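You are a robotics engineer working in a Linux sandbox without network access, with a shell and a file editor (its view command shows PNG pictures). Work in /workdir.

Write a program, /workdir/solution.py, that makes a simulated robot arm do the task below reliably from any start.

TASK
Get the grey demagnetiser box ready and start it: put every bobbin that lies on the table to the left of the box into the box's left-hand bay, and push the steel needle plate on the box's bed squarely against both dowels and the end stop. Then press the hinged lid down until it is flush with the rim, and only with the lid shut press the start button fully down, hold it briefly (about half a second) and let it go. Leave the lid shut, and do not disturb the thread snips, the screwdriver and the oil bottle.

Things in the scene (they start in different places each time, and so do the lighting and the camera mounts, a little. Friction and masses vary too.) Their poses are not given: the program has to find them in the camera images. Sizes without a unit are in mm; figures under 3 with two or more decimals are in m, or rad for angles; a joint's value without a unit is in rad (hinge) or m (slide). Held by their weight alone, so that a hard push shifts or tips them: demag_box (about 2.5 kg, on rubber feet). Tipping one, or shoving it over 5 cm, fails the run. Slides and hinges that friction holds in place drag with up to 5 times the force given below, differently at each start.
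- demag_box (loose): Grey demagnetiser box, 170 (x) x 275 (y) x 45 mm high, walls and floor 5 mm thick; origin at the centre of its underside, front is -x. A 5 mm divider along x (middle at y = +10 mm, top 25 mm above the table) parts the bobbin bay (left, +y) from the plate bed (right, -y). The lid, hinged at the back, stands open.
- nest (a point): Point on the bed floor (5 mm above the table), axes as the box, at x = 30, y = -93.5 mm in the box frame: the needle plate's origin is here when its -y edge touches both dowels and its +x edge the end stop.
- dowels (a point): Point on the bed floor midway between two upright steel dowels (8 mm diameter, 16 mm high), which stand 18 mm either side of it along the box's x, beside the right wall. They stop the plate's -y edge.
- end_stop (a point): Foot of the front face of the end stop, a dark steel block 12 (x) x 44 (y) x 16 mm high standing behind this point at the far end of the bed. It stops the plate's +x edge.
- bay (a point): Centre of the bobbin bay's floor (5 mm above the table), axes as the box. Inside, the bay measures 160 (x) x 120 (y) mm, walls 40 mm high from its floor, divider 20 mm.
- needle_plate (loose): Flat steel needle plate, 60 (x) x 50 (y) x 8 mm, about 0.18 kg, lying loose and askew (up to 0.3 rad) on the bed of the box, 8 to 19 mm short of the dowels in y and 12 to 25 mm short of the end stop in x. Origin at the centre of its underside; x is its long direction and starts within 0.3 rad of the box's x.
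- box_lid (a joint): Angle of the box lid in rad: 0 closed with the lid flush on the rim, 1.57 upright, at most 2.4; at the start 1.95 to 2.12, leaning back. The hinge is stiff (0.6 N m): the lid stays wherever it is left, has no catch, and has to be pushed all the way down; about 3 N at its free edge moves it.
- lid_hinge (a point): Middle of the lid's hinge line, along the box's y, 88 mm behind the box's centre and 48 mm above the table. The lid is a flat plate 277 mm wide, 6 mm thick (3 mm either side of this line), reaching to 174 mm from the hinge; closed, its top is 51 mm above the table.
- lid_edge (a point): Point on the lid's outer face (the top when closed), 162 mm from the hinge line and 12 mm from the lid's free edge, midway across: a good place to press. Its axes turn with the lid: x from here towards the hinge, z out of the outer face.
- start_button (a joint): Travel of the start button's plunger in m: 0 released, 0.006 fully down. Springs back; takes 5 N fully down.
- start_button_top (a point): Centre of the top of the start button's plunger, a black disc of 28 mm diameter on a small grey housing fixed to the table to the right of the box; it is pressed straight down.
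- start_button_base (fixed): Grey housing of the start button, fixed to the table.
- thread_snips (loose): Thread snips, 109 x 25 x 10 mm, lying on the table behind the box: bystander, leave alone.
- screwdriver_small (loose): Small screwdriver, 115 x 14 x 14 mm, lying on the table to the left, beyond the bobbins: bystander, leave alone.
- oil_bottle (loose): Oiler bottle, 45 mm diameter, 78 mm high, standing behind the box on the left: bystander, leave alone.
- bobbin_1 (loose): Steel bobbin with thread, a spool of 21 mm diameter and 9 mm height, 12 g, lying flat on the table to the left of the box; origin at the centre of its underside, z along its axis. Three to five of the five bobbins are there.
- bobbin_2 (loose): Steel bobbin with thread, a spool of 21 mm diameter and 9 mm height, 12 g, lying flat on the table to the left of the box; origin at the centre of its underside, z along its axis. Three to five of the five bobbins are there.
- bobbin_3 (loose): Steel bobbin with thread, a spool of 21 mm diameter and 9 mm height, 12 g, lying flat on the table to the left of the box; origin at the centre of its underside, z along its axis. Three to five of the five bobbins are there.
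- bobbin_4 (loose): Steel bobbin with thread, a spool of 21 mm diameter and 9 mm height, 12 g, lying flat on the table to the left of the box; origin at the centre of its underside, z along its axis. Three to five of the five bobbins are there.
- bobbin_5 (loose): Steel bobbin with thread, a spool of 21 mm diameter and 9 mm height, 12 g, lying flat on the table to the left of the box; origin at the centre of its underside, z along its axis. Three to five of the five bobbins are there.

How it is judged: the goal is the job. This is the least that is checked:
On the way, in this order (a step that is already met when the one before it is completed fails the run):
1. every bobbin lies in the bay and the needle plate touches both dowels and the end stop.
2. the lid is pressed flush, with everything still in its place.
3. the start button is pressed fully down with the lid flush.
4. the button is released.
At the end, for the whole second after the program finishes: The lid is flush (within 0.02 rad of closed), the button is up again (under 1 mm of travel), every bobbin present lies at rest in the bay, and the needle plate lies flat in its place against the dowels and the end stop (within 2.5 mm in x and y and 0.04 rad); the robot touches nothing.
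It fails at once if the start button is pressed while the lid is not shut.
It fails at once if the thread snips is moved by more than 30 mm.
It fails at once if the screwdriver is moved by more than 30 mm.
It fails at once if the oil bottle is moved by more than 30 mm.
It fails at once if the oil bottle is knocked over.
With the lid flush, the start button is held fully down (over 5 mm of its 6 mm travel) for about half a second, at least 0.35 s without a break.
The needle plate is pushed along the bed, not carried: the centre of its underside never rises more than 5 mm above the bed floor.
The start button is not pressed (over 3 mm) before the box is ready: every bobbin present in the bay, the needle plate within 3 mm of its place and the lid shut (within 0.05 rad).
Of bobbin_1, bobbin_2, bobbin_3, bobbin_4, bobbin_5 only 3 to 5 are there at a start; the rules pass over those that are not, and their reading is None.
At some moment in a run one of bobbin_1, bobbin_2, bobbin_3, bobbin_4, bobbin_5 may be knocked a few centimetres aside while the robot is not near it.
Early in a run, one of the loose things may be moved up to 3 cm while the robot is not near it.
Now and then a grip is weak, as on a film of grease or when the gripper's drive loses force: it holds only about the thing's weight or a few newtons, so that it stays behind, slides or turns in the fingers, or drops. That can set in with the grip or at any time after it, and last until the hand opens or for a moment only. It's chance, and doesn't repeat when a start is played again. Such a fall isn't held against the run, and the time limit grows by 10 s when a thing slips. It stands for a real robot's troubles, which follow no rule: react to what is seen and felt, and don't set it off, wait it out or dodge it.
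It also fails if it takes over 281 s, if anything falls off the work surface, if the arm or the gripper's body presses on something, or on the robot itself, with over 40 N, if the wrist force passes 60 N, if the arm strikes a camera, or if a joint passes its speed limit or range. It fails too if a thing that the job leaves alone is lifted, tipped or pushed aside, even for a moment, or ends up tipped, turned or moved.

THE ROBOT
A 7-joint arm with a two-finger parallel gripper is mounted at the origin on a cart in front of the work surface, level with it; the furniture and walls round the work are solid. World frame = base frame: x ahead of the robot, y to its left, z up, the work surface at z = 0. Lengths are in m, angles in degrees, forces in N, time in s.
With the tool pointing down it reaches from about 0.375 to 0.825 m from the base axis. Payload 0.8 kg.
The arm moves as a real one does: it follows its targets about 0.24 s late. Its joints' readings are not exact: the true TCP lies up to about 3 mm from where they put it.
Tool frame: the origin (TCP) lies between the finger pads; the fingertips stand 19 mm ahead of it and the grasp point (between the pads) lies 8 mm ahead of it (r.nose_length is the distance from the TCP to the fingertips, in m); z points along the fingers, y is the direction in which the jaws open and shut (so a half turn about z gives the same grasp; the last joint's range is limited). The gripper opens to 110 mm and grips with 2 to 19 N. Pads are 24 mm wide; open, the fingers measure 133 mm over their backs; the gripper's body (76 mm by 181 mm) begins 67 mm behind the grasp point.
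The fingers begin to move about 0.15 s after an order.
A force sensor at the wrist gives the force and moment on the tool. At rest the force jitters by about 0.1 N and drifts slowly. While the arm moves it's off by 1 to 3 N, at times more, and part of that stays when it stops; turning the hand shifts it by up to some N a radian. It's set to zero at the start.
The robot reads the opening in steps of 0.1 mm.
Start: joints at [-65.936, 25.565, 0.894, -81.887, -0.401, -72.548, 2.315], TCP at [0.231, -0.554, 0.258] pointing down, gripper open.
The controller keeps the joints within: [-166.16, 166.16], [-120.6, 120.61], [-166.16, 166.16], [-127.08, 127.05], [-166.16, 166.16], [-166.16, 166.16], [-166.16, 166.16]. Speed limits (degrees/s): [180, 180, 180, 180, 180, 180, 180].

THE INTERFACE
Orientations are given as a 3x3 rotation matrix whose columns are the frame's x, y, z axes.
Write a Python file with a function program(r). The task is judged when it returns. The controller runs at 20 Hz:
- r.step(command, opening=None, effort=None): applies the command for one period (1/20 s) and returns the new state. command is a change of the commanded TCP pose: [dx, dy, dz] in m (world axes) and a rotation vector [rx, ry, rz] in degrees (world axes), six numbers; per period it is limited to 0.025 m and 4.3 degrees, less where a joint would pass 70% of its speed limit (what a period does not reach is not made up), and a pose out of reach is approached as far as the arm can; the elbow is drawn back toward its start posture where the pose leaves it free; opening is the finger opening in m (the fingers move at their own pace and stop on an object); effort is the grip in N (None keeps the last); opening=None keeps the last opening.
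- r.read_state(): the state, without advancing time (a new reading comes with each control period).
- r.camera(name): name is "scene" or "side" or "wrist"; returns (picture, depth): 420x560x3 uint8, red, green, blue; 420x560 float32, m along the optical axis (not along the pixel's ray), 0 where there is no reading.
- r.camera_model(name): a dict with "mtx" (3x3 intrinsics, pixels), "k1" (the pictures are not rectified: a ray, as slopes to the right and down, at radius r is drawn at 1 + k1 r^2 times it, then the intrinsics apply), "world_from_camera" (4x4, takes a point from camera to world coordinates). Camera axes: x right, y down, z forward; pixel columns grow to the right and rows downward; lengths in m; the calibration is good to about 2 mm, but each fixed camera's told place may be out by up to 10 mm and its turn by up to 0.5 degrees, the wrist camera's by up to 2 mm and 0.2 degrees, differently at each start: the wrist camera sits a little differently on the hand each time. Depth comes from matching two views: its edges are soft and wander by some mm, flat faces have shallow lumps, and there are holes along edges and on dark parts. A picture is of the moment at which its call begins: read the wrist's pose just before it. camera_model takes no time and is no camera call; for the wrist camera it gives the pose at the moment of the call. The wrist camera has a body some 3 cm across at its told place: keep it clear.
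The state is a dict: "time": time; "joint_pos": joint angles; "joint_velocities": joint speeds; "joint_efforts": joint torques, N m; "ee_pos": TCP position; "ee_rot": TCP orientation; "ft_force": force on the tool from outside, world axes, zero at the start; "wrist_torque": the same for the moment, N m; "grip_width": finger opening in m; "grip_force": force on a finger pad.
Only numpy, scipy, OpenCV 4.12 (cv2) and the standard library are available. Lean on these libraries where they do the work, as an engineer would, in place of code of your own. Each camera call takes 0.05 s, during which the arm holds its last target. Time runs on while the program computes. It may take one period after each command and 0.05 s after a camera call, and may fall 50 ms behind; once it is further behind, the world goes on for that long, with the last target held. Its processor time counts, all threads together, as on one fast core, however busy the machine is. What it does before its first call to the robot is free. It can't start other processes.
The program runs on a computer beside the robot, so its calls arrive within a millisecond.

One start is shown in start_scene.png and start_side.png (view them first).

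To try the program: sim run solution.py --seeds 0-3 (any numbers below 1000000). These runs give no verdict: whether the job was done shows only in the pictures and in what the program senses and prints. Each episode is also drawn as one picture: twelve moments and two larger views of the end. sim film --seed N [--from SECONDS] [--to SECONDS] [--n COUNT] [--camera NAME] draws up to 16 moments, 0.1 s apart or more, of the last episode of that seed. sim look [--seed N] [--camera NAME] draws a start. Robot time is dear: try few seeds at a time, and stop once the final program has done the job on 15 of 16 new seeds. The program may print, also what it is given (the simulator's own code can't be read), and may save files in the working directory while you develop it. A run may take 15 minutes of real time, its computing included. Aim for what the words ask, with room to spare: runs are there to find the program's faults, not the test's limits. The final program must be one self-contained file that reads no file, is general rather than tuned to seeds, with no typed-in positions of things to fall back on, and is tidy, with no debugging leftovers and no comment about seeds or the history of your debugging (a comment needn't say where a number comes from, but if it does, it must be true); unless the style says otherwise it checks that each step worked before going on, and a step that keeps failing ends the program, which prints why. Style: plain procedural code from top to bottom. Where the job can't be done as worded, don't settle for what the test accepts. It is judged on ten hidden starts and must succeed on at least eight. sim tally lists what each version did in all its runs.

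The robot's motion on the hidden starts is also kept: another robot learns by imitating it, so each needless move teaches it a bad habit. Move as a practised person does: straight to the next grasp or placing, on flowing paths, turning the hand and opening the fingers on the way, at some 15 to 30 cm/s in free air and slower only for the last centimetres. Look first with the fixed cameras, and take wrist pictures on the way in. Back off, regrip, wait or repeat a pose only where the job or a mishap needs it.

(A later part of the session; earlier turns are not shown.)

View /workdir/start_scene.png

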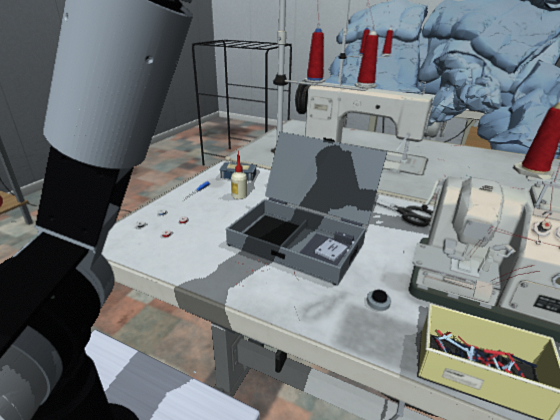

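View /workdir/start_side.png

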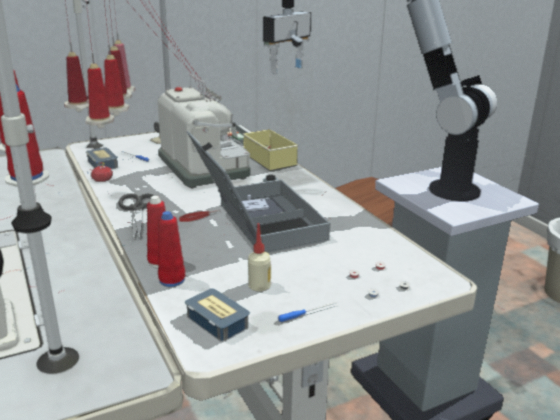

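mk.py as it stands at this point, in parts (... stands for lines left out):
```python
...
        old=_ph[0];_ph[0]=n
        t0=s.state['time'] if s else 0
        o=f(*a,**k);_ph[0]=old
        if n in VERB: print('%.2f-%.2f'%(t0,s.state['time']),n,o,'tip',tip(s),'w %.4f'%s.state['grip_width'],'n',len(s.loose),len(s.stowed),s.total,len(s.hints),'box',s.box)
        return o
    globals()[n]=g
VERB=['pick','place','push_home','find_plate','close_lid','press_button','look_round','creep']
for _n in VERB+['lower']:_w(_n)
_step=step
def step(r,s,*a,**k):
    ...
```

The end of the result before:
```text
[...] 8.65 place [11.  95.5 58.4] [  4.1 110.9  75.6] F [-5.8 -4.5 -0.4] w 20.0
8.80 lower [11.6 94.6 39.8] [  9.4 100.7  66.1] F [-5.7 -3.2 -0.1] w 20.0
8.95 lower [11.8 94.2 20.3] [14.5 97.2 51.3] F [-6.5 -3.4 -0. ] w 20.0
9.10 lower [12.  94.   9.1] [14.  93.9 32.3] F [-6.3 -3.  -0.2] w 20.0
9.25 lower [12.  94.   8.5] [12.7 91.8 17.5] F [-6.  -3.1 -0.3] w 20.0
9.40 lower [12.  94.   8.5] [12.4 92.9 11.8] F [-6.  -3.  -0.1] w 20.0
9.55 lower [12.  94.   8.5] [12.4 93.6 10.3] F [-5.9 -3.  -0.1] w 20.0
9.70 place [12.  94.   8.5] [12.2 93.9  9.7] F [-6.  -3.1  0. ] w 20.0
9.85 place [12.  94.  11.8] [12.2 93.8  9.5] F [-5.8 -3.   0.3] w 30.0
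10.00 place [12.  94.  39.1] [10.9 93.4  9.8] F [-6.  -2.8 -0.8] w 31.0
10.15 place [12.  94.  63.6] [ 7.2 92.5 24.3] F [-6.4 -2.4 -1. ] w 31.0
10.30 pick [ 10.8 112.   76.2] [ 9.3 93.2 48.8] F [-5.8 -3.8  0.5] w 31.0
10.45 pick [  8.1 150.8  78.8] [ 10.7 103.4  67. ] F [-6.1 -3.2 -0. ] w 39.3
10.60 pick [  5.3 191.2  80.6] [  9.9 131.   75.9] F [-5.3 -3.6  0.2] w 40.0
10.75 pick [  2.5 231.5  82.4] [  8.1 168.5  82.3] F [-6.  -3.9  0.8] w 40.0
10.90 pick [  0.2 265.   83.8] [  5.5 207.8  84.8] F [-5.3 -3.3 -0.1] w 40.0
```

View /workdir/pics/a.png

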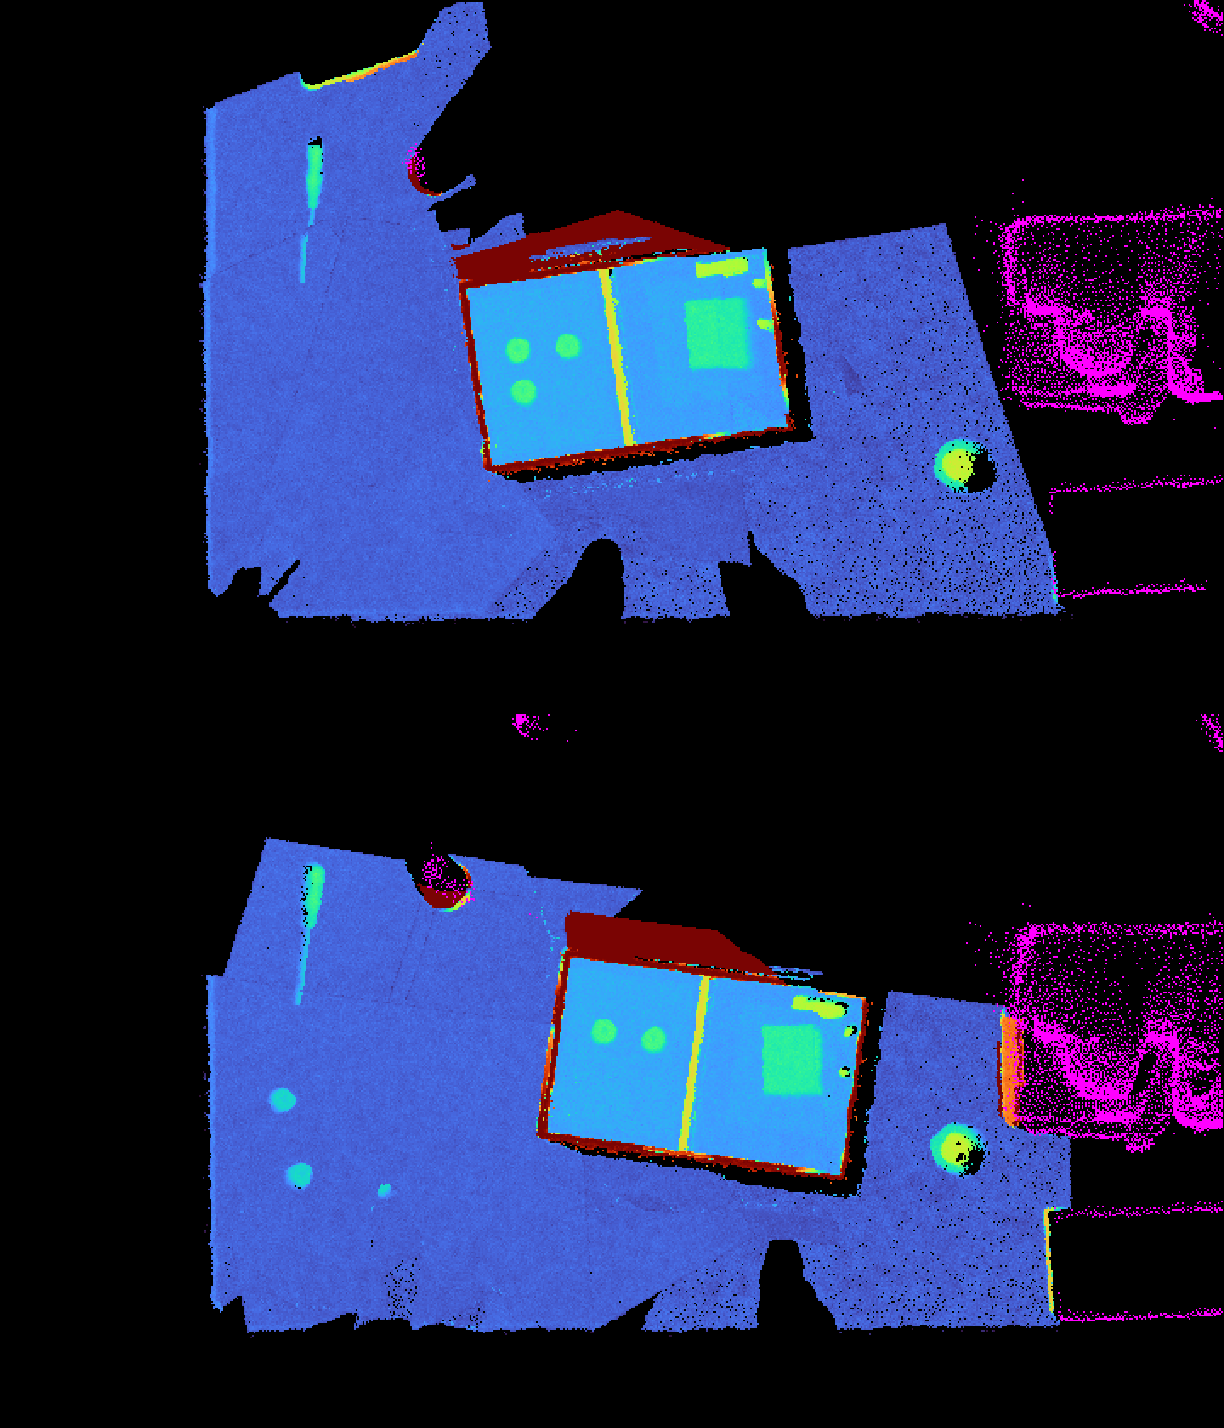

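```bash
cd /workdir; cat > e2.py <<'E'
exec(open('ed.py').read())
sub("TIP_THICK = 0.006","TIP_THICK = 0.007")
sub("PICK_OPENING = 0.040\n","PICK_OPENING = 0.040\nNARROW_OPENING = 0.030\n")
sub("TIP_GAP = 0.0025 ","TIP_GAP = 0.0018 ")
sub("TRAVEL_Z = 0.075\n","TRAVEL_Z = 0.075                            # a carried bobbin clears the rim\nTURN_Z = 0.135                              # the hand's body clears the open lid\n")
sub("BOBBIN_RADIUS = 0.0105\n","BOBBIN_RADIUS = 0.0105\nBOBBIN_VOLUME = np.pi * BOBBIN_RADIUS ** 2 * 0.009\n")
sub("SPIN_ACCEL = 4.0\n","SPIN_ACCEL = 4.0\nDOWN = np.array([0.0, 0.0, -1.0])\n")
sub('(0, 0, s.nose + s.table_z)\n\n\ndef target','(0, 0, s.nose + s.table_z + s.touch_z)\n\n\ndef target')
sub('s.command - (0, 0, s.nose + s.table_z)','s.command - (0, 0, s.nose + s.table_z + s.touch_z)')
func('lower','''
def ease_off(r, s, direction, lead):
    """Bring the target back until it is only lead ahead of the fingertips, negative for behind."""
    back = np.clip((tip(s) - target(s)) @ direction + lead, -0.024, 0.0)
    step(r, s, back * direction)
    s.velocity = np.zeros(3)


def lower(r, s, goal, speed=NEAR_SPEED):
    """Go down to goal; False, and no longer pressing, if the fingers land on something above it."""
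    zero = force(s, 4)[2]

    def landed():
        return force(s)[2] - zero > 5.0

    if move(r, s, goal, speed=speed, until=landed) or catch_up(r, s, 0.003, until=landed):
        ease_off(r, s, DOWN, -0.001)
        return tip(s)[2] - goal[2] < 0.004
    return True
''')
func('creep','''
def creep(r, s, direction, zero, limit, reach, speed=0.011):
    """Advance slowly until the force against the motion passes limit; False if it never does."""
    for _ in range(int(reach / (speed * DT))):
        if (zero - force(s)) @ direction > limit:
            return True
        step(r, s, direction * speed * DT)
    return False
''')
# ---- perception
sub('''    return [h for h in hints if to_frame(s.box, h)[0] < 0.12
''','''    return [h for h in hints if to_frame(s.box, h)[0] < 0.12 and to_frame(s.box, h)[1] > BOX_HALF[1] + 0.03
''')
sub('''        find_bobbins(s)


def ring_mean''','''        find_bobbins(s)
        in_view = sum((patch_of(fresh, b, 0.006) > -1).mean() > 0.5 for b in s.loose)
        s.total = max(s.total, min(s.delivered, len(s.stowed)) + in_view)


def ring_mean''')
func('map_patch','''
def patch_of(grid, xy, radius):
    low, high = np.maximum(map_index(xy - radius), 0), map_index(xy + radius) + 1
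    return grid[low[0]:high[0], low[1]:high[1]]
''')
func('find_bobbins','''
def flat_bobbins(above, bare):
    """(cell, stands alone) of each bobbin lying flat, from the heights above the ground."""
    top = ((above > 0.006) & (above < 0.012)).astype(np.float32)
    cell = 2 * MAP_CELL
    coarse_top, coarse_bare = (cv2.resize(m, None, fx=0.5, fy=0.5, interpolation=cv2.INTER_AREA)
                               for m in (top, bare))
    filled = ring_mean(coarse_top, cell, 0.0, 0.0088)
    around = ring_mean(coarse_top, cell, 0.014, 0.0185)
    clear = ring_mean(coarse_bare, cell, 0.014, 0.0185)
    score = np.where((filled > 0.7) & (around < 0.35) & (clear > 0.3), filled - around, 0)
    found = []
    while score.max() > 0:
        peak = np.unravel_index(score.argmax(), score.shape)
        cv2.circle(score, (int(peak[1]), int(peak[0])), int(0.016 / cell), 0, -1)
        patch = tuple(slice(max(2 * p - 7, 0), 2 * p + 9) for p in peak)
        centre = np.argwhere(top[patch] > 0).mean(axis=0) + [w.start for w in patch]
        found.append((centre, around[peak] < 0.1 and clear[peak] > 0.55))
    return found


def upset_bobbins(above, bare, flat):
    """The same for bobbins that have fallen on edge, aslant or on each other."""
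    raised = ((above > 0.005) & (above < 0.024)).astype(np.uint8)
    for centre, _ in flat:
        cv2.circle(raised, (round(centre[1]), round(centre[0])), int(0.0135 / MAP_CELL), 0, -1)
    labels, _ = ndimage.label(cv2.morphologyEx(raised, cv2.MORPH_OPEN, np.ones((5, 5))))
    clear = ring_mean(bare, MAP_CELL, 0.015, 0.020)
    found = []
    for label, window in enumerate(ndimage.find_objects(labels), 1):
        own = labels[window] == label
        count = round(above[window][own].sum() * MAP_CELL ** 2 / BOBBIN_VOLUME)
        if count and max(own.shape) * MAP_CELL < 0.018 + 0.012 * count and count <= 2:
            centre = np.argwhere(own).mean(axis=0) + [w.start for w in window]
            room = clear[round(centre[0]), round(centre[1])]
            if room > 0.45:
                found += [(centre, room > 0.8)] * count
    return found


def find_bobbins(s):
    """Sort the bobbins in the height map into those in the bay and those still to fetch."""
    low = np.maximum(map_index(s.box[:2] - (0.24, 0.18)), 0)
    heights = s.heights[low[0]:low[0] + 280, low[1]:low[1] + 480]
    corners = from_frame(s.box, BOX_HALF * np.array([[1, 1], [1, -1], [-1, -1], [-1, 1]]))
    ground = cv2.fillConvexPoly(np.zeros_like(heights),
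                                (map_index(corners) - low)[:, ::-1].astype(np.int32), FLOOR)
    above = cv2.medianBlur(heights - ground, 3)
    bare = ((above > -0.5) & (above < 0.004)).astype(np.float32)
    flat = flat_bobbins(above, bare)
    upset = upset_bobbins(above, bare, flat) if s.searching else []

    s.stowed, s.loose = [], []
    for k, (cell, alone) in enumerate(flat + upset):
        centre = map_position(cell + low)
        x, y = local = to_frame(s.box, centre)
        inside = outside_rectangle(local, BOX_HALF) < 0
        if inside and y > DIVIDER_Y:
            s.stowed.append(centre)
        elif not inside and y < BOX_HALF[1] and x > 0:
            continue                        # behind the box, where the snips lie
        elif alone or (k < len(flat) and not inside):   # else it may be part of the plate or a tool
            s.loose.append(centre)
    s.hints = [h for h in s.hints if (patch_of(s.heights, h, 0.015) == -1).mean() > 0.5]
''')
sub('''def find_button(''','''def lid_slope(s):
    """Angle of the nearly shut lid from the last wrist picture, None if it shows no such lid."""
    p = s.cloud[::7]
    xy = to_frame(s.box, p[:, :2])
    on_lid = (outside_rectangle(xy, BOX_HALF) < -0.012) & (p[:, 2] > RIM)
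    if on_lid.sum() < 500 or np.ptp(xy[on_lid, 0]) < 0.08:
        return None
    return -np.arctan(fit_plane(xy[on_lid], p[on_lid, 2] - RIM, (1.0, 1.0, 0.004, 0.002))[0])


def find_button(''')
func('lid_angle','''
def lid_angle(s, cloud):
    """The lid's angle from a fixed camera's points within its sweep, None if there are too few."""
    x, y = to_frame(s.box, cloud[:, :2]).T
    ahead, up = HINGE[0] - x, cloud[:, 2] - HINGE[1]
    radius, angle = np.hypot(ahead, up), np.arctan2(up, ahead)
    on_lid = (np.abs(y) < 0.11) & (radius > 0.08) & (radius < 0.16) & (angle > -0.03) & (angle < 2.45)
    if on_lid.sum() < 200:
        return None
    return float(np.median(angle[on_lid] + LID_HALF_THICK / radius[on_lid]))    # its inner face shows
''')
# ---- clearance
func('obstacles','''
def tall_beside_box(s, points):
    """Points of tall things beside the box. Depth misses thin tops such as a spout, so they are raised."""
    beside = np.abs(to_frame(s.box, points[:, :2])[:, 1]) > BOX_HALF[1] + 0.02
    return points[beside & (points[:, 2] > 0.06) & (points[:, 2] < 0.22)] + (0, 0, 0.04)


def obstacles(s, xy, floor, spare):
    """Points (x, y, z, margin) that the hand must keep off when working at xy.
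    What lies within spare of xy is the work itself."""
    patch = cv2.medianBlur(patch_of(s.heights, xy, 0.13).copy(), 3)
    cells = np.argwhere(patch > floor + 0.005)
    mapped = np.column_stack([map_position(cells + np.maximum(map_index(xy - 0.13), 0)), patch[tuple(cells.T)]])
    distance = np.linalg.norm(mapped[:, :2] - xy, axis=1)
    groups = [(mapped[(distance > spare) & (distance < 0.05)], 0.0),
              (tall_beside_box(s, mapped[::3]), 0.004),
              (s.tall[np.linalg.norm(s.tall[:, :2] - xy, axis=1) < 0.16], 0.010)]
    if s.lid_open:
        across = np.linspace(-BOX_HALF[1], BOX_HALF[1], 28)
        for radius in np.linspace(0, LID_LENGTH, 24):
            x, z = lid_point(s.lid, radius)
            row = from_frame(s.box, np.column_stack([np.full(28, x), across]))
            groups.append((np.column_stack([row, np.full(28, z)]), 0.008))
    return np.vstack([np.column_stack([p, np.full(len(p), margin)]) for p, margin in groups])
''')
func('clearance','''
def clearance(points, xy, z, yaw, opening):
    """Least sideways room between the points and the hand with its fingertips at (xy, z)."""
    local = to_frame(np.append(xy, yaw), points[:, :2])
    parts = (  # centre, half size, height of the underside above the fingertips
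        ((0, 0), (TIP_HALF_WIDTH, opening / 2 + TIP_THICK), -0.01),     # fingertips
        ((0, 0), (TIP_HALF_WIDTH, opening / 2 + 0.012), 0.030),         # fingers
        ((0, 0), (0.038, 0.091), 0.072),                                # body
        ((0.067, -0.008), (0.018, 0.018), 0.128))                       # camera
    room = 1.0
    for centre, half, underside in parts:
        level = points[:, 2] > z + underside
        if level.any():
            room = min(room, (outside_rectangle(local[level] - centre, half) - points[level, 3]).min())
    return room
''')
func('choose_yaw','''
def yaw_options(preferred, xy):
    """Yaws that the wrist can reach at xy, nearest to the preferred one first."""
    options = preferred + np.radians([0] + [k * a for a in range(10, 121, 10) for k in (1, -1)])
    return options[np.abs(options - np.arctan2(xy[1], xy[0])) < 2.4]


def grasp_plan(s, xy):
    """Fingertip goal, yaw and opening for the bobbin at xy: the plainest grasp that has room,
    or else the roomiest. Beside a wall the pads may take the bobbin off centre."""
    floor = FLOOR if outside_rectangle(to_frame(s.box, xy), BOX_HALF) < 0 else 0.0
    points = obstacles(s, xy, floor, BOBBIN_RADIUS + 0.0055)
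    best = (-np.inf, None)
    for opening, offset in ((PICK_OPENING, 0.0), (NARROW_OPENING, 0.0),
                            (NARROW_OPENING, 0.007), (NARROW_OPENING, -0.007)):
        for yaw in yaw_options(s.yaw, xy):
            centre = xy + rot(yaw)[:, 0] * offset
            room = clearance(points, centre, floor, yaw, opening)
            plan = (np.append(centre, floor + TIP_GAP), yaw, opening)
            if room >= 0.004:
                return plan
            if room > best[0] + 0.0005:
                best = (room, plan)
    return best[1]


def button_yaw(s):
    """The yaw nearest to the present one that keeps the hand well off the button's neighbours."""
    xy = s.button[:2]
    points = obstacles(s, xy, 0.0, 0.05)
    options = yaw_options(s.yaw, xy)
    rooms = [min(clearance(points, xy, s.button[2] - BUTTON_TRAVEL, yaw, 0.0), 0.015) for yaw in options]
    return options[np.argmax(rooms)]
''')
i=t.index('def survey(r):');j=t.index('def free_slot')
t=t[:i]+'''def survey(r):
    """Find everything roughly with the fixed cameras, then fly in over the box to the bobbins."""
    state = r.read_state()
    s = SimpleNamespace(
        state=state, forces=[state["ft_force"]], nose=r.nose_length, rays={},
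        command=state["ee_pos"].copy(), velocity=np.zeros(3), opening=PICK_OPENING,
        yaw=np.arctan2(state["ee_rot"][1, 0], state["ee_rot"][0, 0]), spin=0.0,
        table_z=0.0,        # height of the table as the wrist camera sees it
        touch_z=0.0,        # and how much higher the fingertips found it
        touched=False, lid_open=True, heights=np.full(MAP_SHAPE, -1, np.float32),
        total=0,            # bobbins known to exist
        delivered=0, searching=False)
    scene, side = picture(r, s, "scene"), picture(r, s, "side")
    picture(r, s, "wrist")                  # works out this camera's rays while the arm is still
    cloud, side_cloud = fixed_cloud(scene), fixed_cloud(side)
    s.box = find_box(cloud)
    s.lid = lid_angle(s, cloud)
    s.button = find_button(s, cloud)
    if s.lid is None or s.button is None:
        raise Failure("the lid or the start button is not to be seen")
    s.tall = tall_beside_box(s, np.vstack([cloud, side_cloud])[::2])
    s.hints = bobbin_hints(s, scene, side)

    move(r, s, box_point(s, -0.05, 0.06, 0.19), s.box[2], blend=0.06)
    look(r, s)
    move(r, s, box_point(s, -0.04, BOX_HALF[1] + 0.09, 0.15), s.box[2], blend=0.05)
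    look(r, s)
    return s


def holding(s):
    return s.state["grip_width"] > 0.006


def travel(r, s, xy, yaw, z=TRAVEL_Z, until=None):
    """Cross to above xy, higher up if the hand has far to turn."""
    if abs(yaw - s.yaw) > 0.5:
        z = TURN_Z
        rise(r, s, z, 0.03)
    return move(r, s, np.append(xy, z), yaw, blend=0.008, until=until)


def touch_down(r, s, goal):
    """End the first descent by feel, to learn where the surface under goal really is."""
    if not lower(r, s, goal + (0, 0, 0.002)):
        return False
    if creep(r, s, DOWN, force(s, 3), 2.0, 0.012):
        error = tip(s)[2] - (goal[2] - TIP_GAP)
        ease_off(r, s, DOWN, -0.001)
        if abs(error) < 0.0055:
            s.touch_z, s.touched = s.touch_z + error, True
    move(r, s, goal)
    return True


def pick(r, s, xy):
    """Take the bobbin at or near xy; False if it is not there or the grasp misses."""
    goal, yaw, s.opening = grasp_plan(s, xy)
    for _ in range(3):
        travel(r, s, goal[:2], yaw, TRAVEL_Z + 0.01)
        look(r, s)
        if not s.loose:
            return False
        aimed, xy = xy, min(s.loose, key=lambda b: np.linalg.norm(b - xy))
        goal, yaw, s.opening = grasp_plan(s, xy)
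        if np.linalg.norm(xy - aimed) < 0.02 and abs(yaw - s.yaw) < 0.4:
            break
    else:
        return False
    move(r, s, goal + (0, 0, 0.045), yaw, blend=0.015)
    if not (lower if s.touched else touch_down)(r, s, goal):
        rise(r, s)
        return False
    open_width, s.opening = s.opening, 0.0
    for _ in range(20):
        width = s.state["grip_width"]
        step(r, s)
        if s.state["grip_width"] < open_width - 0.004 and width - s.state["grip_width"] < 0.0005:
            break
    patch_of(s.heights, xy, BOBBIN_RADIUS + 0.002)[:] = goal[2] - TIP_GAP
    rise(r, s)
    return holding(s)


'''+t[j:]
sub("if move(r, s, np.append(free_slot(s), TRAVEL_Z), s.box[2], blend=0.008, until=lost):","if travel(r, s, free_slot(s), s.box[2], until=lost):")
sub("    rise(r, s)\n    return delivered","    rise(r, s)\n    s.delivered += delivered\n    return delivered")
func('look_round','''
def look_round(r, s, x, y, z=0.17):
    """Look down from high over a place given in the box frame."""
    s.opening = PICK_OPENING
    rise(r, s)
    travel(r, s, from_frame(s.box, (x, y)), s.box[2], z)
    catch_up(r, s, 0.015)
    look(r, s)


def all_stowed(s):
    return not s.loose and not s.hints and len(s.stowed) >= max(s.total, 3)
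''')
func('stow_bobbins','''
def stow_bobbins(r, s):
    """Carry bobbins to the bay until none is left outside and all are counted in it."""
    mishaps = 0
    viewpoints = [(-0.06, 0.07), (-0.08, 0.26), (0.01, 0.26), (-0.06, -0.07)]
    while not all_stowed(s):
        if s.loose or s.hints:
            xy = min(s.loose or s.hints, key=lambda b: np.linalg.norm(b - s.box[:2]))
            s.hints = [h for h in s.hints if h is not xy]
            if pick(r, s, xy) and place(r, s):
                if not s.loose and not s.hints:     # count them on the way to the plate
                    move(r, s, box_point(s, -0.045, -0.02, 0.105), blend=0.03)
                    look(r, s)
                continue
            print("A bobbin was missed or has slipped: looking for it.")
            mishaps += 1
            if mishaps > 8:
                raise Failure("the bobbins keep escaping the grasp")
            x, y = to_frame(s.box, tip(s)[:2])
            look_round(r, s, min(x - 0.02, 0.0), y, 0.12)
        elif not s.searching:
            s.searching = True
            find_bobbins(s)
        elif viewpoints:
            look_round(r, s, *viewpoints.pop(0))
        else:
            raise Failure(f"{len(s.stowed)} bobbins are in the bay and the rest are not to be seen")
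''')
func('push_home','''
def push_home(r, s, start, end):
    """Push the plate from start, in the box frame, until its stops are felt at about end."""
    start, end = box_point(s, *start, FLOOR + TIP_GAP), box_point(s, *end, FLOOR + TIP_GAP)
    direction = (end - start) / np.linalg.norm(end - start)
    zero = force(s, 4)

    def stopped():
        return (zero - force(s, 2)) @ direction > 4.0

    if not move(r, s, end - 0.001 * direction, speed=0.04, until=stopped):
        creep(r, s, direction, zero, 4.0, 0.014)
    ease_off(r, s, direction, -0.005)
    for _ in range(3):                      # unload the plate before lifting, or the finger drags it up
        step(r, s)
''')
func('seat_plate','''
def push_plate(r, s, plate):
    """Push the plate back against the end stop, then along it against the dowels."""
    z = FLOOR + TIP_GAP
    behind = plate[0] - plate_reach(plate)[0] - TIP_HALF_WIDTH - 0.006
    line = (3 * plate[1] + NEST[1]) / 4
    move(r, s, box_point(s, behind, line, RIM), s.box[2], blend=0.012)
    if not lower(r, s, box_point(s, behind, line, z)):
        return
    push_home(r, s, (behind, line), (NEST[0] - PLATE_HALF[0] - TIP_HALF_WIDTH, line))

    s.opening = 0.0
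    beside = (NEST[0] - 0.002, plate[1] + PLATE_HALF[1] + TIP_THICK + 0.010)
    hop = FLOOR + PLATE_HEIGHT + 0.014
    rise(r, s, hop, 0.006)
    move(r, s, box_point(s, *beside, hop), speed=NEAR_SPEED, blend=0.005)
    if lower(r, s, box_point(s, *beside, z), 0.08):
        push_home(r, s, beside, (NEST[0], NEST[1] + PLATE_HALF[1] + TIP_THICK))


def seat_plate(r, s):
    """Push the plate home, and check it on the way up to the lid."""
    for _ in range(4):
        s.opening = PUSH_OPENING
        travel(r, s, from_frame(s.box, NEST + (-0.066, 0.012)), s.box[2], TRAVEL_Z + 0.015)
        look(r, s)
        push_plate(r, s, see_plate(r, s))
        rise(r, s)
        move(r, s, box_point(s, 0.01, -0.03, 0.17), blend=0.03)
        look(r, s)
        if plate_seated(see_plate(r, s)):
            return
        print("The needle plate is not home yet: pushing again.")
    raise Failure("the needle plate will not go home")
''')
func('close_lid','''
def swing_lid(r, s, start):
    """Draw the lid over from the angle start and press it on the rim. The fingers slide a little
    towards the hinge as they go, so that their friction holds the box down."""
    if start > 1.3:
        x, z = lid_point(start, LID_LENGTH) + (TIP_HALF_WIDTH + 0.016, 0.0)
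        move(r, s, box_point(s, x - 0.10, 0, z + 0.03), s.box[2], blend=0.03)
        move(r, s, box_point(s, x + 0.004, 0, z + 0.03), blend=0.01)
        move(r, s, box_point(s, x, 0, z - 0.012), speed=NEAR_SPEED, blend=0.004)
    else:
        move(r, s, lid_contact(s, start, 0.012) + (0, 0, 0.04), s.box[2], blend=0.01)
    zero = force(s, 4)
    move(r, s, lid_contact(s, start, 0.012), speed=0.06, blend=0.003)
    angle, rate, drags = start, 0.3, []
    while angle > 0.0:
        rate = min(rate + DT, 0.7, 0.1 + 2.5 * angle)
        angle = max(angle - rate * DT, 0.0)
        overlap = min(0.012 + 0.016 * (start - angle), 0.026)
        step(r, s, lid_contact(s, angle, overlap) - target(s))
        drags.append((force(s) - zero)[2])
        if np.linalg.norm(force(s) - zero) > 38.0:
            ease_off(r, s, DOWN, -0.002)
            return
    creep(r, s, DOWN, zero, np.median(drags[-12:]) + 7.0, 0.016)
    ease_off(r, s, DOWN, -0.002)


def close_lid(r, s):
    """Shut the lid, and check it on the way to the button."""
    s.opening, s.lid_open = 0.0, False
    angle = s.lid
    for _ in range(3):
        swing_lid(r, s, angle)
        rise(r, s, target(s)[2] + 0.06, 0.035)
        halfway = (from_frame(s.box, (-0.05, -0.09)) + s.button[:2]) / 2
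        move(r, s, np.append(halfway, max(target(s)[2], 0.12)), (s.yaw + button_yaw(s)) / 2, blend=0.05)
        look(r, s)
        angle = lid_slope(s)
        if angle is not None and angle < 0.014:
            return
        print("The lid is not flush yet: pressing again.")
        if angle is None:
            angle = lid_angle(s, fixed_cloud(picture(r, s, "scene")))
        if angle is None:
            break
    raise Failure("the lid will not shut")
''')
func('press_button','''
def press_button(r, s):
    """Press the button fully down, hold it for half a second and let it go."""
    yaw = button_yaw(s)
    for _ in range(3):
        move(r, s, np.append(s.button[:2], 0.11), yaw, blend=0.008)
        look(r, s)
        top = find_button(s, s.cloud, s.button[:2])
        if top is None:
            catch_up(r, s)
            continue
        move(r, s, top + (0, 0, 0.04), yaw, blend=0.015)
        lower(r, s, top + (0, 0, 0.002))
        zero = force(s, 3)
        creep(r, s, DOWN, zero, 1.2, 0.012, 0.018)
        first_touch = tip(s)[2]
        bottomed = creep(r, s, DOWN, zero, 7.5, 0.014)
        stroke = first_touch - tip(s)[2]
        ease_off(r, s, DOWN, 0.002)
        loads = []
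        for _ in range(6):
            loads.append((force(s) - zero)[2])
            step(r, s, DOWN * np.clip(12.0 - loads[-1], 0, 8) * 3e-5)
        rise(r, s, 0.08, 0.0)
        catch_up(r, s, 0.004)
        if bottomed and stroke > BUTTON_TRAVEL / 2 and min(loads) > 5.5:
            return
        print("The button did not go fully down: pressing again.")
    raise Failure("the start button cannot be found or will not go down")
''')
func('program','''
def program(r):
    try:
        s = survey(r)
        stow_bobbins(r, s)
        seat_plate(r, s)
        if not all_stowed(s):               # one has been knocked out meanwhile
            stow_bobbins(r, s)
            seat_plate(r, s)
        close_lid(r, s)
        press_button(r, s)
        print(f"Done: {len(s.stowed)} bobbins stowed, plate home, lid shut, button pressed.")
    except Failure as failure:
        print("Stopped:", failure)
''')
save()
E
python3 e2.py; grep -n map_patch solution.py; sed -i "s/^VERB=.*/VERB=['pick','touch_down','find_plate','lid_slope','press_button','look_round','creep','button_yaw']/; s/VERB+\['lower'\]/VERB+['lower','place','push_home','swing_lid']/; s/'box',s.box)/'box',s.box,'yaw %.2f tz %.4f'%(s.yaw,s.touch_z))/" mk.py; python3 mk.py; sim run dbg.py --seeds 2-5
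```

```text
seed 2: ran (58.25 s)
  peaks (forces smoothed over 0.04 s; joint_speed as a share of its limit): {'wrist_N': 29.01, 'joint_speed': 0.28}
  printed:
    4.80-5.30 creep True tip [0.5502 0.2368 0.0005] w 0.0400 n 5 0 5 0 box [ 0.5097 -0.0397 -0.1109] yaw -0.11 tz 0.0000
    3.95-5.40 touch_down True tip [ 0.5502  0.2369 -0.    ] w 0.0400 n 5 0 5 0 box [ 0.5097 -0.0397 -0.1109] yaw -0.11 tz 0.0005
    3.05-6.20 pick True tip [0.5516 0.2374 0.029 ] w 0.0202 n 5 0 5 0 box [ 0.5097 -0.0397 -0.1109] yaw -0.11 tz 0.0005
    8.65-11.45 pick True tip [0.4865 0.2461 0.0268] w 0.0201 n 4 1 5 0 box [ 0.5094 -0.039  -0.1125] yaw -0.11 tz 0.0005
    14.10-17.10 pick True tip [0.4199 0.2384 0.0269] w 0.0202 n 3 1 5 0 box [ 0.5094 -0.0386 -0.1086] yaw -0.11 tz 0.0005
    19.95-23.00 pick True tip [0.49   0.3175 0.0264] w 0.0202 n 2 2 5 0 box [ 0.5083 -0.0385 -0.1122] yaw -0.11 tz 0.0005
    25.80-29.05 pick False tip [0.4215 0.3148 0.0268] w 0.0021 n 1 3 5 0 box [ 0.5084 -0.0395 -0.1189] yaw -0.11 tz 0.0005
    A bobbin was missed or has slipped: looking for it.
    29.05-29.50 look_round None tip [0.4085 0.3158 0.0991] w 0.0361 n 1 3 5 0 box [ 0.5084 -0.0395 -0.1189] yaw -0.12 tz 0.0005
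    29.50-31.70 pick True tip [0.4183 0.3116 0.0264] w 0.0202 n 1 3 5 0 box [ 0.5084 -0.0395 -0.1189] yaw -0.12 tz 0.0005
    35.65-35.65 find_plate [ 0.0127 -0.0784 -0.275 ] tip [ 0.4618 -0.069   0.0958] w 0.0163 n 0 5 5 0 box [ 0.5053 -0.0385 -0.1124] yaw -0.11 tz 0.0005
    37.50-38.20 creep True tip [ 0.4866 -0.1199  0.0073] w 0.0160 n 0 5 5 0 box [ 0.5053 -0.0385 -0.1124] yaw -0.11 tz 0.0005
    40.25-40.25 find_plate [ 0.0297 -0.0717 -0.0348] tip [ 0.5251 -0.0728  0.0937] w 0.0004 n 0 5 5 0 box [ 0.505  -0.0387 -0.1047] yaw -0.11 tz 0.0005
    The needle plate is not home yet: pushing again.
    40.90-40.90 find_plate [ 0.0302 -0.0697 -0.017 ] tip [ 0.4841 -0.0964  0.1276] w 0.0160 n 0 5 5 0 box [ 0.5042 -0.0396 -0.1079] yaw -0.10 tz 0.0005
    42.15-42.95 creep True tip [ 0.4872 -0.1148  0.0072] w 0.0160 n 0 5 5 0 box [ 0.5042 -0.0396 -0.1079] yaw -0.11 tz 0.0005
    45.30-45.60 creep True tip [ 0.5276 -0.1017  0.0075] w 0.0004 n 0 5 5 0 box [ 0.5042 -0.0396 -0.1079] yaw -0.11 tz 0.0005
    46.55-46.55 find_plate [ 0.0294 -0.0943 -0.004 ] tip [ 0.5235 -0.09    0.0949] w 0.0004 n 0 5 5 0 box [ 0.5047 -0.0393 -0.1063] yaw -0.11 tz 0.0005
    51.55-52.25 creep True tip [ 0.4574 -0.0336  0.0504] w 0.0004 n 0 5 5 0 box [ 0.5047 -0.0393 -0.1063] yaw -0.11 tz 0.0005
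    52.50-52.50 button_yaw -1.1535003843944618 tip [ 0.4547 -0.034   0.0522] w 0.0004 n 0 5 5 0 box [ 0.5047 -0.0393 -0.1063] yaw -0.11 tz 0.0005
    53.05-53.05 lid_slope -0.0007167553866122683 tip [ 0.4496 -0.0961  0.1096] w 0.0004 n 0 5 5 0 box [ 0.5047 -0.0393 -0.1063] yaw -0.53 tz 0.0005
    53.05-53.05 button_yaw -1.231477527683512 tip [ 0.4496 -0.0961  0.1096] w 0.0004 n 0 5 5 0 box [ 0.5047 -0.0393 -0.1063] yaw -0.53 tz 0.0005
    54.85-55.35 creep True tip [ 0.4382 -0.2707  0.0217] w 0.0004 n 0 5 5 0 box [ 0.5047 -0.0393 -0.1063] yaw -1.23 tz 0.0005
    55.35-55.80 creep True tip [ 0.4383 -0.2708  0.0159] w 0.0004 n 0 5 5 0 box [ 0.5047 -0.0393 -0.1063] yaw -1.23 tz 0.0005
    53.05-56.95 press_button None tip [ 0.437  -0.2707  0.0772] w 0.0004 n 0 5 5 0 box [ 0.5047 -0.0393 -0.1063] yaw -1.23 tz 0.0005
    Done: 5 bobbins stowed, plate home, lid shut, button pressed.
seed 3: ran (44.85 s, 0.05 s of it while the program computed)
  peaks (forces smoothed over 0.04 s; joint_speed as a share of its limit): {'wrist_N': 28.19, 'joint_speed': 0.29}
  printed:
    4.75-5.35 creep True tip [0.4952 0.2387 0.0002] w 0.0400 n 3 0 3 0 box [ 0.5047 -0.0451  0.0347] yaw 0.04 tz 0.0000
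    3.95-5.45 touch_down True tip [ 0.4953  0.2387 -0.    ] w 0.0400 n 3 0 3 0 box [ 0.5047 -0.0451  0.0347] yaw 0.04 tz 0.0002
    3.05-6.25 pick True tip [0.4961 0.239  0.0293] w 0.0203 n 3 0 3 0 box [ 0.5047 -0.0451  0.0347] yaw 0.04 tz 0.0002
    8.75-11.85 pick True tip [0.4889 0.317  0.0266] w 0.0202 n 2 0 3 0 box [ 0.5047 -0.0451  0.0266] yaw 0.04 tz 0.0002
    14.75-18.05 pick True tip [0.4224 0.3204 0.0267] w 0.0202 n 1 1 3 0 box [ 0.5047 -0.046   0.0357] yaw 0.04 tz 0.0002
    22.10-22.10 find_plate [ 0.0054 -0.0799 -0.2135] tip [ 0.4661 -0.0803  0.0963] w 0.0163 n 0 3 3 0 box [ 0.501  -0.0459  0.0372] yaw 0.04 tz 0.0002
    24.10-24.65 creep True tip [ 0.4926 -0.1303  0.0074] w 0.0160 n 0 3 3 0 box [ 0.501  -0.0459  0.0372] yaw 0.04 tz 0.0002
    26.75-26.75 find_plate [ 0.03   -0.0727 -0.0419] tip [ 0.5262 -0.0781  0.0938] w 0.0004 n 0 3 3 0 box [ 0.5001 -0.0453  0.0438] yaw 0.04 tz 0.0002
    The needle plate is not home yet: pushing again.
    27.40-27.40 find_plate [ 0.0309 -0.0706 -0.0368] tip [ 0.488  -0.1066  0.1278] w 0.0160 n 0 3 3 0 box [ 0.4994 -0.0462  0.0386] yaw 0.04 tz 0.0002
    28.65-29.35 creep True tip [ 0.4924 -0.1234  0.0072] w 0.0160 n 0 3 3 0 box [ 0.4994 -0.0462  0.0386] yaw 0.04 tz 0.0002
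    31.70-32.00 creep True tip [ 0.5315 -0.1043  0.0074] w 0.0004 n 0 3 3 0 box [ 0.4994 -0.0462  0.0386] yaw 0.04 tz 0.0002
    32.95-32.95 find_plate [ 0.0294 -0.0936 -0.0239] tip [ 0.5249 -0.093   0.0945] w 0.0004 n 0 3 3 0 box [ 0.5003 -0.0464  0.0424] yaw 0.04 tz 0.0002
    38.15-38.85 creep True tip [ 0.452  -0.0488  0.0503] w 0.0004 n 0 3 3 0 box [ 0.5003 -0.0464  0.0424] yaw 0.04 tz 0.0002
    39.10-39.10 button_yaw -1.353905461385665 tip [ 0.4495 -0.0492  0.0521] w 0.0004 n 0 3 3 0 box [ 0.5003 -0.0464  0.0424] yaw 0.04 tz 0.0002
    39.65-39.65 lid_slope -0.0006382953058906517 tip [ 0.4462 -0.11    0.1105] w 0.0004 n 0 3 3 0 box [ 0.5003 -0.0464  0.0424] yaw -0.45 tz 0.0002
    39.65-39.65 button_yaw -1.327362368332269 tip [ 0.4462 -0.11    0.1105] w 0.0004 n 0 3 3 0 box [ 0.5003 -0.0464  0.0424] yaw -0.45 tz 0.0002
    41.50-42.00 creep True tip [ 0.4225 -0.2767  0.0216] w 0.0004 n 0 3 3 0 box [ 0.5003 -0.0464  0.0424] yaw -1.33 tz 0.0002
    42.00-42.40 creep True tip [ 0.4225 -0.2768  0.016 ] w 0.0004 n 0 3 3 0 box [ 0.5003 -0.0464  0.0424] yaw -1.33 tz 0.0002
    39.65-43.55 press_button None tip [ 0.4211 -0.2768  0.0772] w 0.0004 n 0 3 3 0 box [ 0.5003 -0.0464  0.0424] yaw -1.33 tz 0.0002
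    Done: 3 bobbins stowed, plate home, lid shut, button pressed.
seed 4: ran (56.16 s, 0.06 s of it while the program computed)
  peaks (forces smoothed over 0.04 s; joint_speed as a share of its limit): {'wrist_N': 9.65, 'joint_speed': 0.27}
  printed:
    4.91-5.36 creep True tip [0.5449 0.2574 0.001 ] w 0.0400 n 5 0 5 0 box [ 0.5356 -0.018  -0.1156] yaw -0.12 tz 0.0000
    4.06-5.46 touch_down True tip [0.5449 0.2574 0.    ] w 0.0400 n 5 0 5 0 box [ 0.5356 -0.018  -0.1156] yaw -0.12 tz 0.0010
    3.26-6.26 pick True tip [0.5466 0.2581 0.0288] w 0.0202 n 5 0 5 0 box [ 0.5356 -0.018  -0.1156] yaw -0.12 tz 0.0010
    8.71-11.46 pick True tip [0.4923 0.2426 0.0269] w 0.0202 n 4 1 5 0 box [ 0.5356 -0.0173 -0.1125] yaw -0.11 tz 0.0010
    14.06-17.06 pick True tip [0.4248 0.2466 0.0269] w 0.0202 n 3 2 5 0 box [ 0.535  -0.0167 -0.1189] yaw -0.12 tz 0.0010
    19.56-22.56 pick True tip [0.4875 0.3197 0.0264] w 0.0202 n 2 2 5 0 box [ 0.5371 -0.0167 -0.1083] yaw -0.11 tz 0.0010
    25.36-28.51 pick True tip [0.4258 0.3105 0.0268] w 0.0202 n 1 3 5 0 box [ 0.5351 -0.0166 -0.1185] yaw -0.12 tz 0.0010
    32.41-32.41 find_plate [ 0.0131 -0.0815 -0.1926] tip [ 0.4882 -0.0482  0.0963] w 0.0163 n 0 5 5 0 box [ 0.5305 -0.0173 -0.1116] yaw -0.11 tz 0.0010
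    34.21-34.71 creep True tip [ 0.5098 -0.1002  0.0074] w 0.0160 n 0 5 5 0 box [ 0.5305 -0.0173 -0.1116] yaw -0.11 tz 0.0010
    36.71-37.11 creep True tip [ 0.5536 -0.0808  0.0075] w 0.0004 n 0 5 5 0 box [ 0.5305 -0.0173 -0.1116] yaw -0.11 tz 0.0010
    38.06-38.06 find_plate [ 0.0297 -0.0934 -0.0315] tip [ 0.5494 -0.0687  0.0953] w 0.0004 n 0 5 5 0 box [ 0.5295 -0.0184 -0.1024] yaw -0.11 tz 0.0010
    The needle plate is not home yet: pushing again.
    38.71-38.71 find_plate [ 0.0304 -0.0931  0.01  ] tip [ 0.5093 -0.0747  0.1281] w 0.0160 n 0 5 5 0 box [ 0.5292 -0.0185 -0.1082] yaw -0.10 tz 0.0010
    39.96-40.61 creep True tip [ 0.5086 -0.1101  0.0071] w 0.0160 n 0 5 5 0 box [ 0.5292 -0.0185 -0.1082] yaw -0.11 tz 0.0010
    42.31-42.71 creep True tip [ 0.5528 -0.0807  0.0076] w 0.0004 n 0 5 5 0 box [ 0.5292 -0.0185 -0.1082] yaw -0.11 tz 0.0010
    43.66-43.66 find_plate [ 0.0299 -0.0927 -0.0491] tip [ 0.5466 -0.0692  0.0949] w 0.0004 n 0 5 5 0 box [ 0.53   -0.0192 -0.1061] yaw -0.11 tz 0.0010
    The needle plate is not home yet: pushing again.
    44.31-44.31 find_plate [ 0.0306 -0.0932  0.0047] tip [ 0.5087 -0.0757  0.1281] w 0.0160 n 0 5 5 0 box [ 0.5295 -0.0183 -0.1097] yaw -0.11 tz 0.0010
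    45.56-46.16 creep True tip [ 0.5086 -0.11    0.0071] w 0.0160 n 0 5 5 0 box [ 0.5295 -0.0183 -0.1097] yaw -0.11 tz 0.0010
    47.86-48.26 creep True tip [ 0.553  -0.0807  0.0076] w 0.0004 n 0 5 5 0 box [ 0.5295 -0.0183 -0.1097] yaw -0.11 tz 0.0010
    49.21-49.21 find_plate [ 0.0298 -0.0933 -0.0421] tip [ 0.5469 -0.0692  0.0949] w 0.0004 n 0 5 5 0 box [ 0.53   -0.0186 -0.1063] yaw -0.11 tz 0.0010
    The needle plate is not home yet: pushing again.
    49.86-49.86 find_plate [ 0.0305 -0.0931  0.0116] tip [ 0.5087 -0.0753  0.128 ] w 0.0160 n 0 5 5 0 box [ 0.5294 -0.0181 -0.1086] yaw -0.11 tz 0.0010
    51.11-51.76 creep True tip [ 0.5086 -0.1098  0.0071] w 0.0160 n 0 5 5 0 box [ 0.5294 -0.0181 -0.1086] yaw -0.11 tz 0.0010
    53.46-53.86 creep True tip [ 0.5529 -0.0807  0.0076] w 0.0004 n 0 5 5 0 box [ 0.5294 -0.0181 -0.1086] yaw -0.11 tz 0.0010
    54.81-54.81 find_plate [ 0.0298 -0.0937 -0.0327] tip [ 0.5469 -0.0691  0.0949] w 0.0004 n 0 5 5 0 box [ 0.5299 -0.0184 -0.1029] yaw -0.11 tz 0.0010
    The needle plate is not home yet: pushing again.
    Stopped: the needle plate will not go home
seed 5: ran (45.81 s, 0.06 s of it while the program computed)
  peaks (forces smoothed over 0.04 s; joint_speed as a share of its limit): {'wrist_N': 27.45, 'joint_speed': 0.28}
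  printed:
    4.96-5.36 creep True tip [0.5516 0.2441 0.0015] w 0.0400 n 3 0 3 0 box [ 0.5304  0.011  -0.0579] yaw -0.06 tz 0.0000
    4.11-5.46 touch_down True tip [ 0.5517  0.2441 -0.    ] w 0.0400 n 3 0 3 0 box [ 0.5304  0.011  -0.0579] yaw -0.06 tz 0.0015
    3.31-6.26 pick True tip [0.5534 0.2447 0.0288] w 0.0202 n 3 0 3 0 box [ 0.5304  0.011  -0.0579] yaw -0.06 tz 0.0015
    8.56-11.31 pick True tip [0.4287 0.2449 0.0271] w 0.0202 n 2 1 3 0 box [ 0.5303  0.0116 -0.0564] yaw -0.06 tz 0.0015
    13.91-17.06 pick False tip [0.4211 0.3196 0.0268] w 0.0021 n 1 1 3 0 box [ 0.5309  0.0117 -0.0569] yaw -0.06 tz 0.0015
    A bobbin was missed or has slipped: looking for it.
    17.06-17.51 look_round None tip [0.4085 0.3202 0.0993] w 0.0361 n 1 1 3 0 box [ 0.531   0.0133 -0.0368] yaw -0.06 tz 0.0015
    17.51-19.71 pick True tip [0.4185 0.3169 0.0264] w 0.0202 n 1 1 3 0 box [ 0.5311  0.0124 -0.0444] yaw -0.06 tz 0.0015
    23.61-23.61 find_plate [ 0.0053 -0.0824 -0.266 ] tip [ 0.4934 -0.0222  0.0983] w 0.0163 n 0 3 3 0 box [ 0.5272  0.0122 -0.0546] yaw -0.06 tz 0.0015
    25.61-26.06 creep True tip [ 0.5101 -0.0724  0.0074] w 0.0160 n 0 3 3 0 box [ 0.5272  0.0122 -0.0546] yaw -0.05 tz 0.0015
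    28.16-28.16 find_plate [ 0.0298 -0.0736 -0.0325] tip [ 0.5488 -0.0246  0.0948] w 0.0004 n 0 3 3 0 box [ 0.5269  0.0117 -0.0476] yaw -0.05 tz 0.0015
    The needle plate is not home yet: pushing again.
    28.81-28.81 find_plate [ 0.0304 -0.0725 -0.0166] tip [ 0.5095 -0.0462  0.1279] w 0.0160 n 0 3 3 0 box [ 0.5264  0.0108 -0.0547] yaw -0.05 tz 0.0015
    30.06-30.61 creep True tip [ 0.5104 -0.0667  0.007 ] w 0.0160 n 0 3 3 0 box [ 0.5264  0.0108 -0.0547] yaw -0.05 tz 0.0015
    32.91-33.21 creep True tip [ 0.553  -0.0498  0.0075] w 0.0004 n 0 3 3 0 box [ 0.5264  0.0108 -0.0547] yaw -0.05 tz 0.0015
    34.16-34.16 find_plate [ 0.0297 -0.0932  0.0025] tip [ 0.5484 -0.0385  0.0953] w 0.0004 n 0 3 3 0 box [ 0.5257  0.01   -0.0413] yaw -0.05 tz 0.0015
    39.11-39.81 creep True tip [0.4776 0.0129 0.0504] w 0.0004 n 0 3 3 0 box [ 0.5257  0.01   -0.0413] yaw -0.04 tz 0.0015
    40.06-40.06 button_yaw -1.2629898673496456 tip [0.4751 0.0119 0.0522] w 0.0004 n 0 3 3 0 box [ 0.5257  0.01   -0.0413] yaw -0.04 tz 0.0015
    40.66-40.66 lid_slope -0.0009894264569701855 tip [ 0.4705 -0.0623  0.1104] w 0.0004 n 0 3 3 0 box [ 0.5257  0.01   -0.0413] yaw -0.54 tz 0.0015
    40.66-40.66 button_yaw -1.239570635850297 tip [ 0.4705 -0.0623  0.1104] w 0.0004 n 0 3 3 0 box [ 0.5257  0.01   -0.0413] yaw -0.54 tz 0.0015
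    42.46-42.96 creep True tip [ 0.449  -0.2703  0.0216] w 0.0004 n 0 3 3 0 box [ 0.5257  0.01   -0.0413] yaw -1.24 tz 0.0015
    42.96-43.36 creep True tip [ 0.449  -0.2703  0.016 ] w 0.0004 n 0 3 3 0 box [ 0.5257  0.01   -0.0413] yaw -1.24 tz 0.0015
    40.66-44.51 press_button None tip [ 0.4481 -0.2699  0.0773] w 0.0004 n 0 3 3 0 box [ 0.5257  0.01   -0.0413] yaw -1.24 tz 0.0015
    Done: 3 bobbins stowed, plate home, lid shut, button pressed.
seed 2 drawn, picture: /workdir/pics/film_13_2.png
seed 3 drawn, picture: /workdir/pics/film_13_3.png
seed 4 drawn, picture: /workdir/pics/film_13_4.png
seed 5 drawn, picture: /workdir/pics/film_13_5.png
4 run
```

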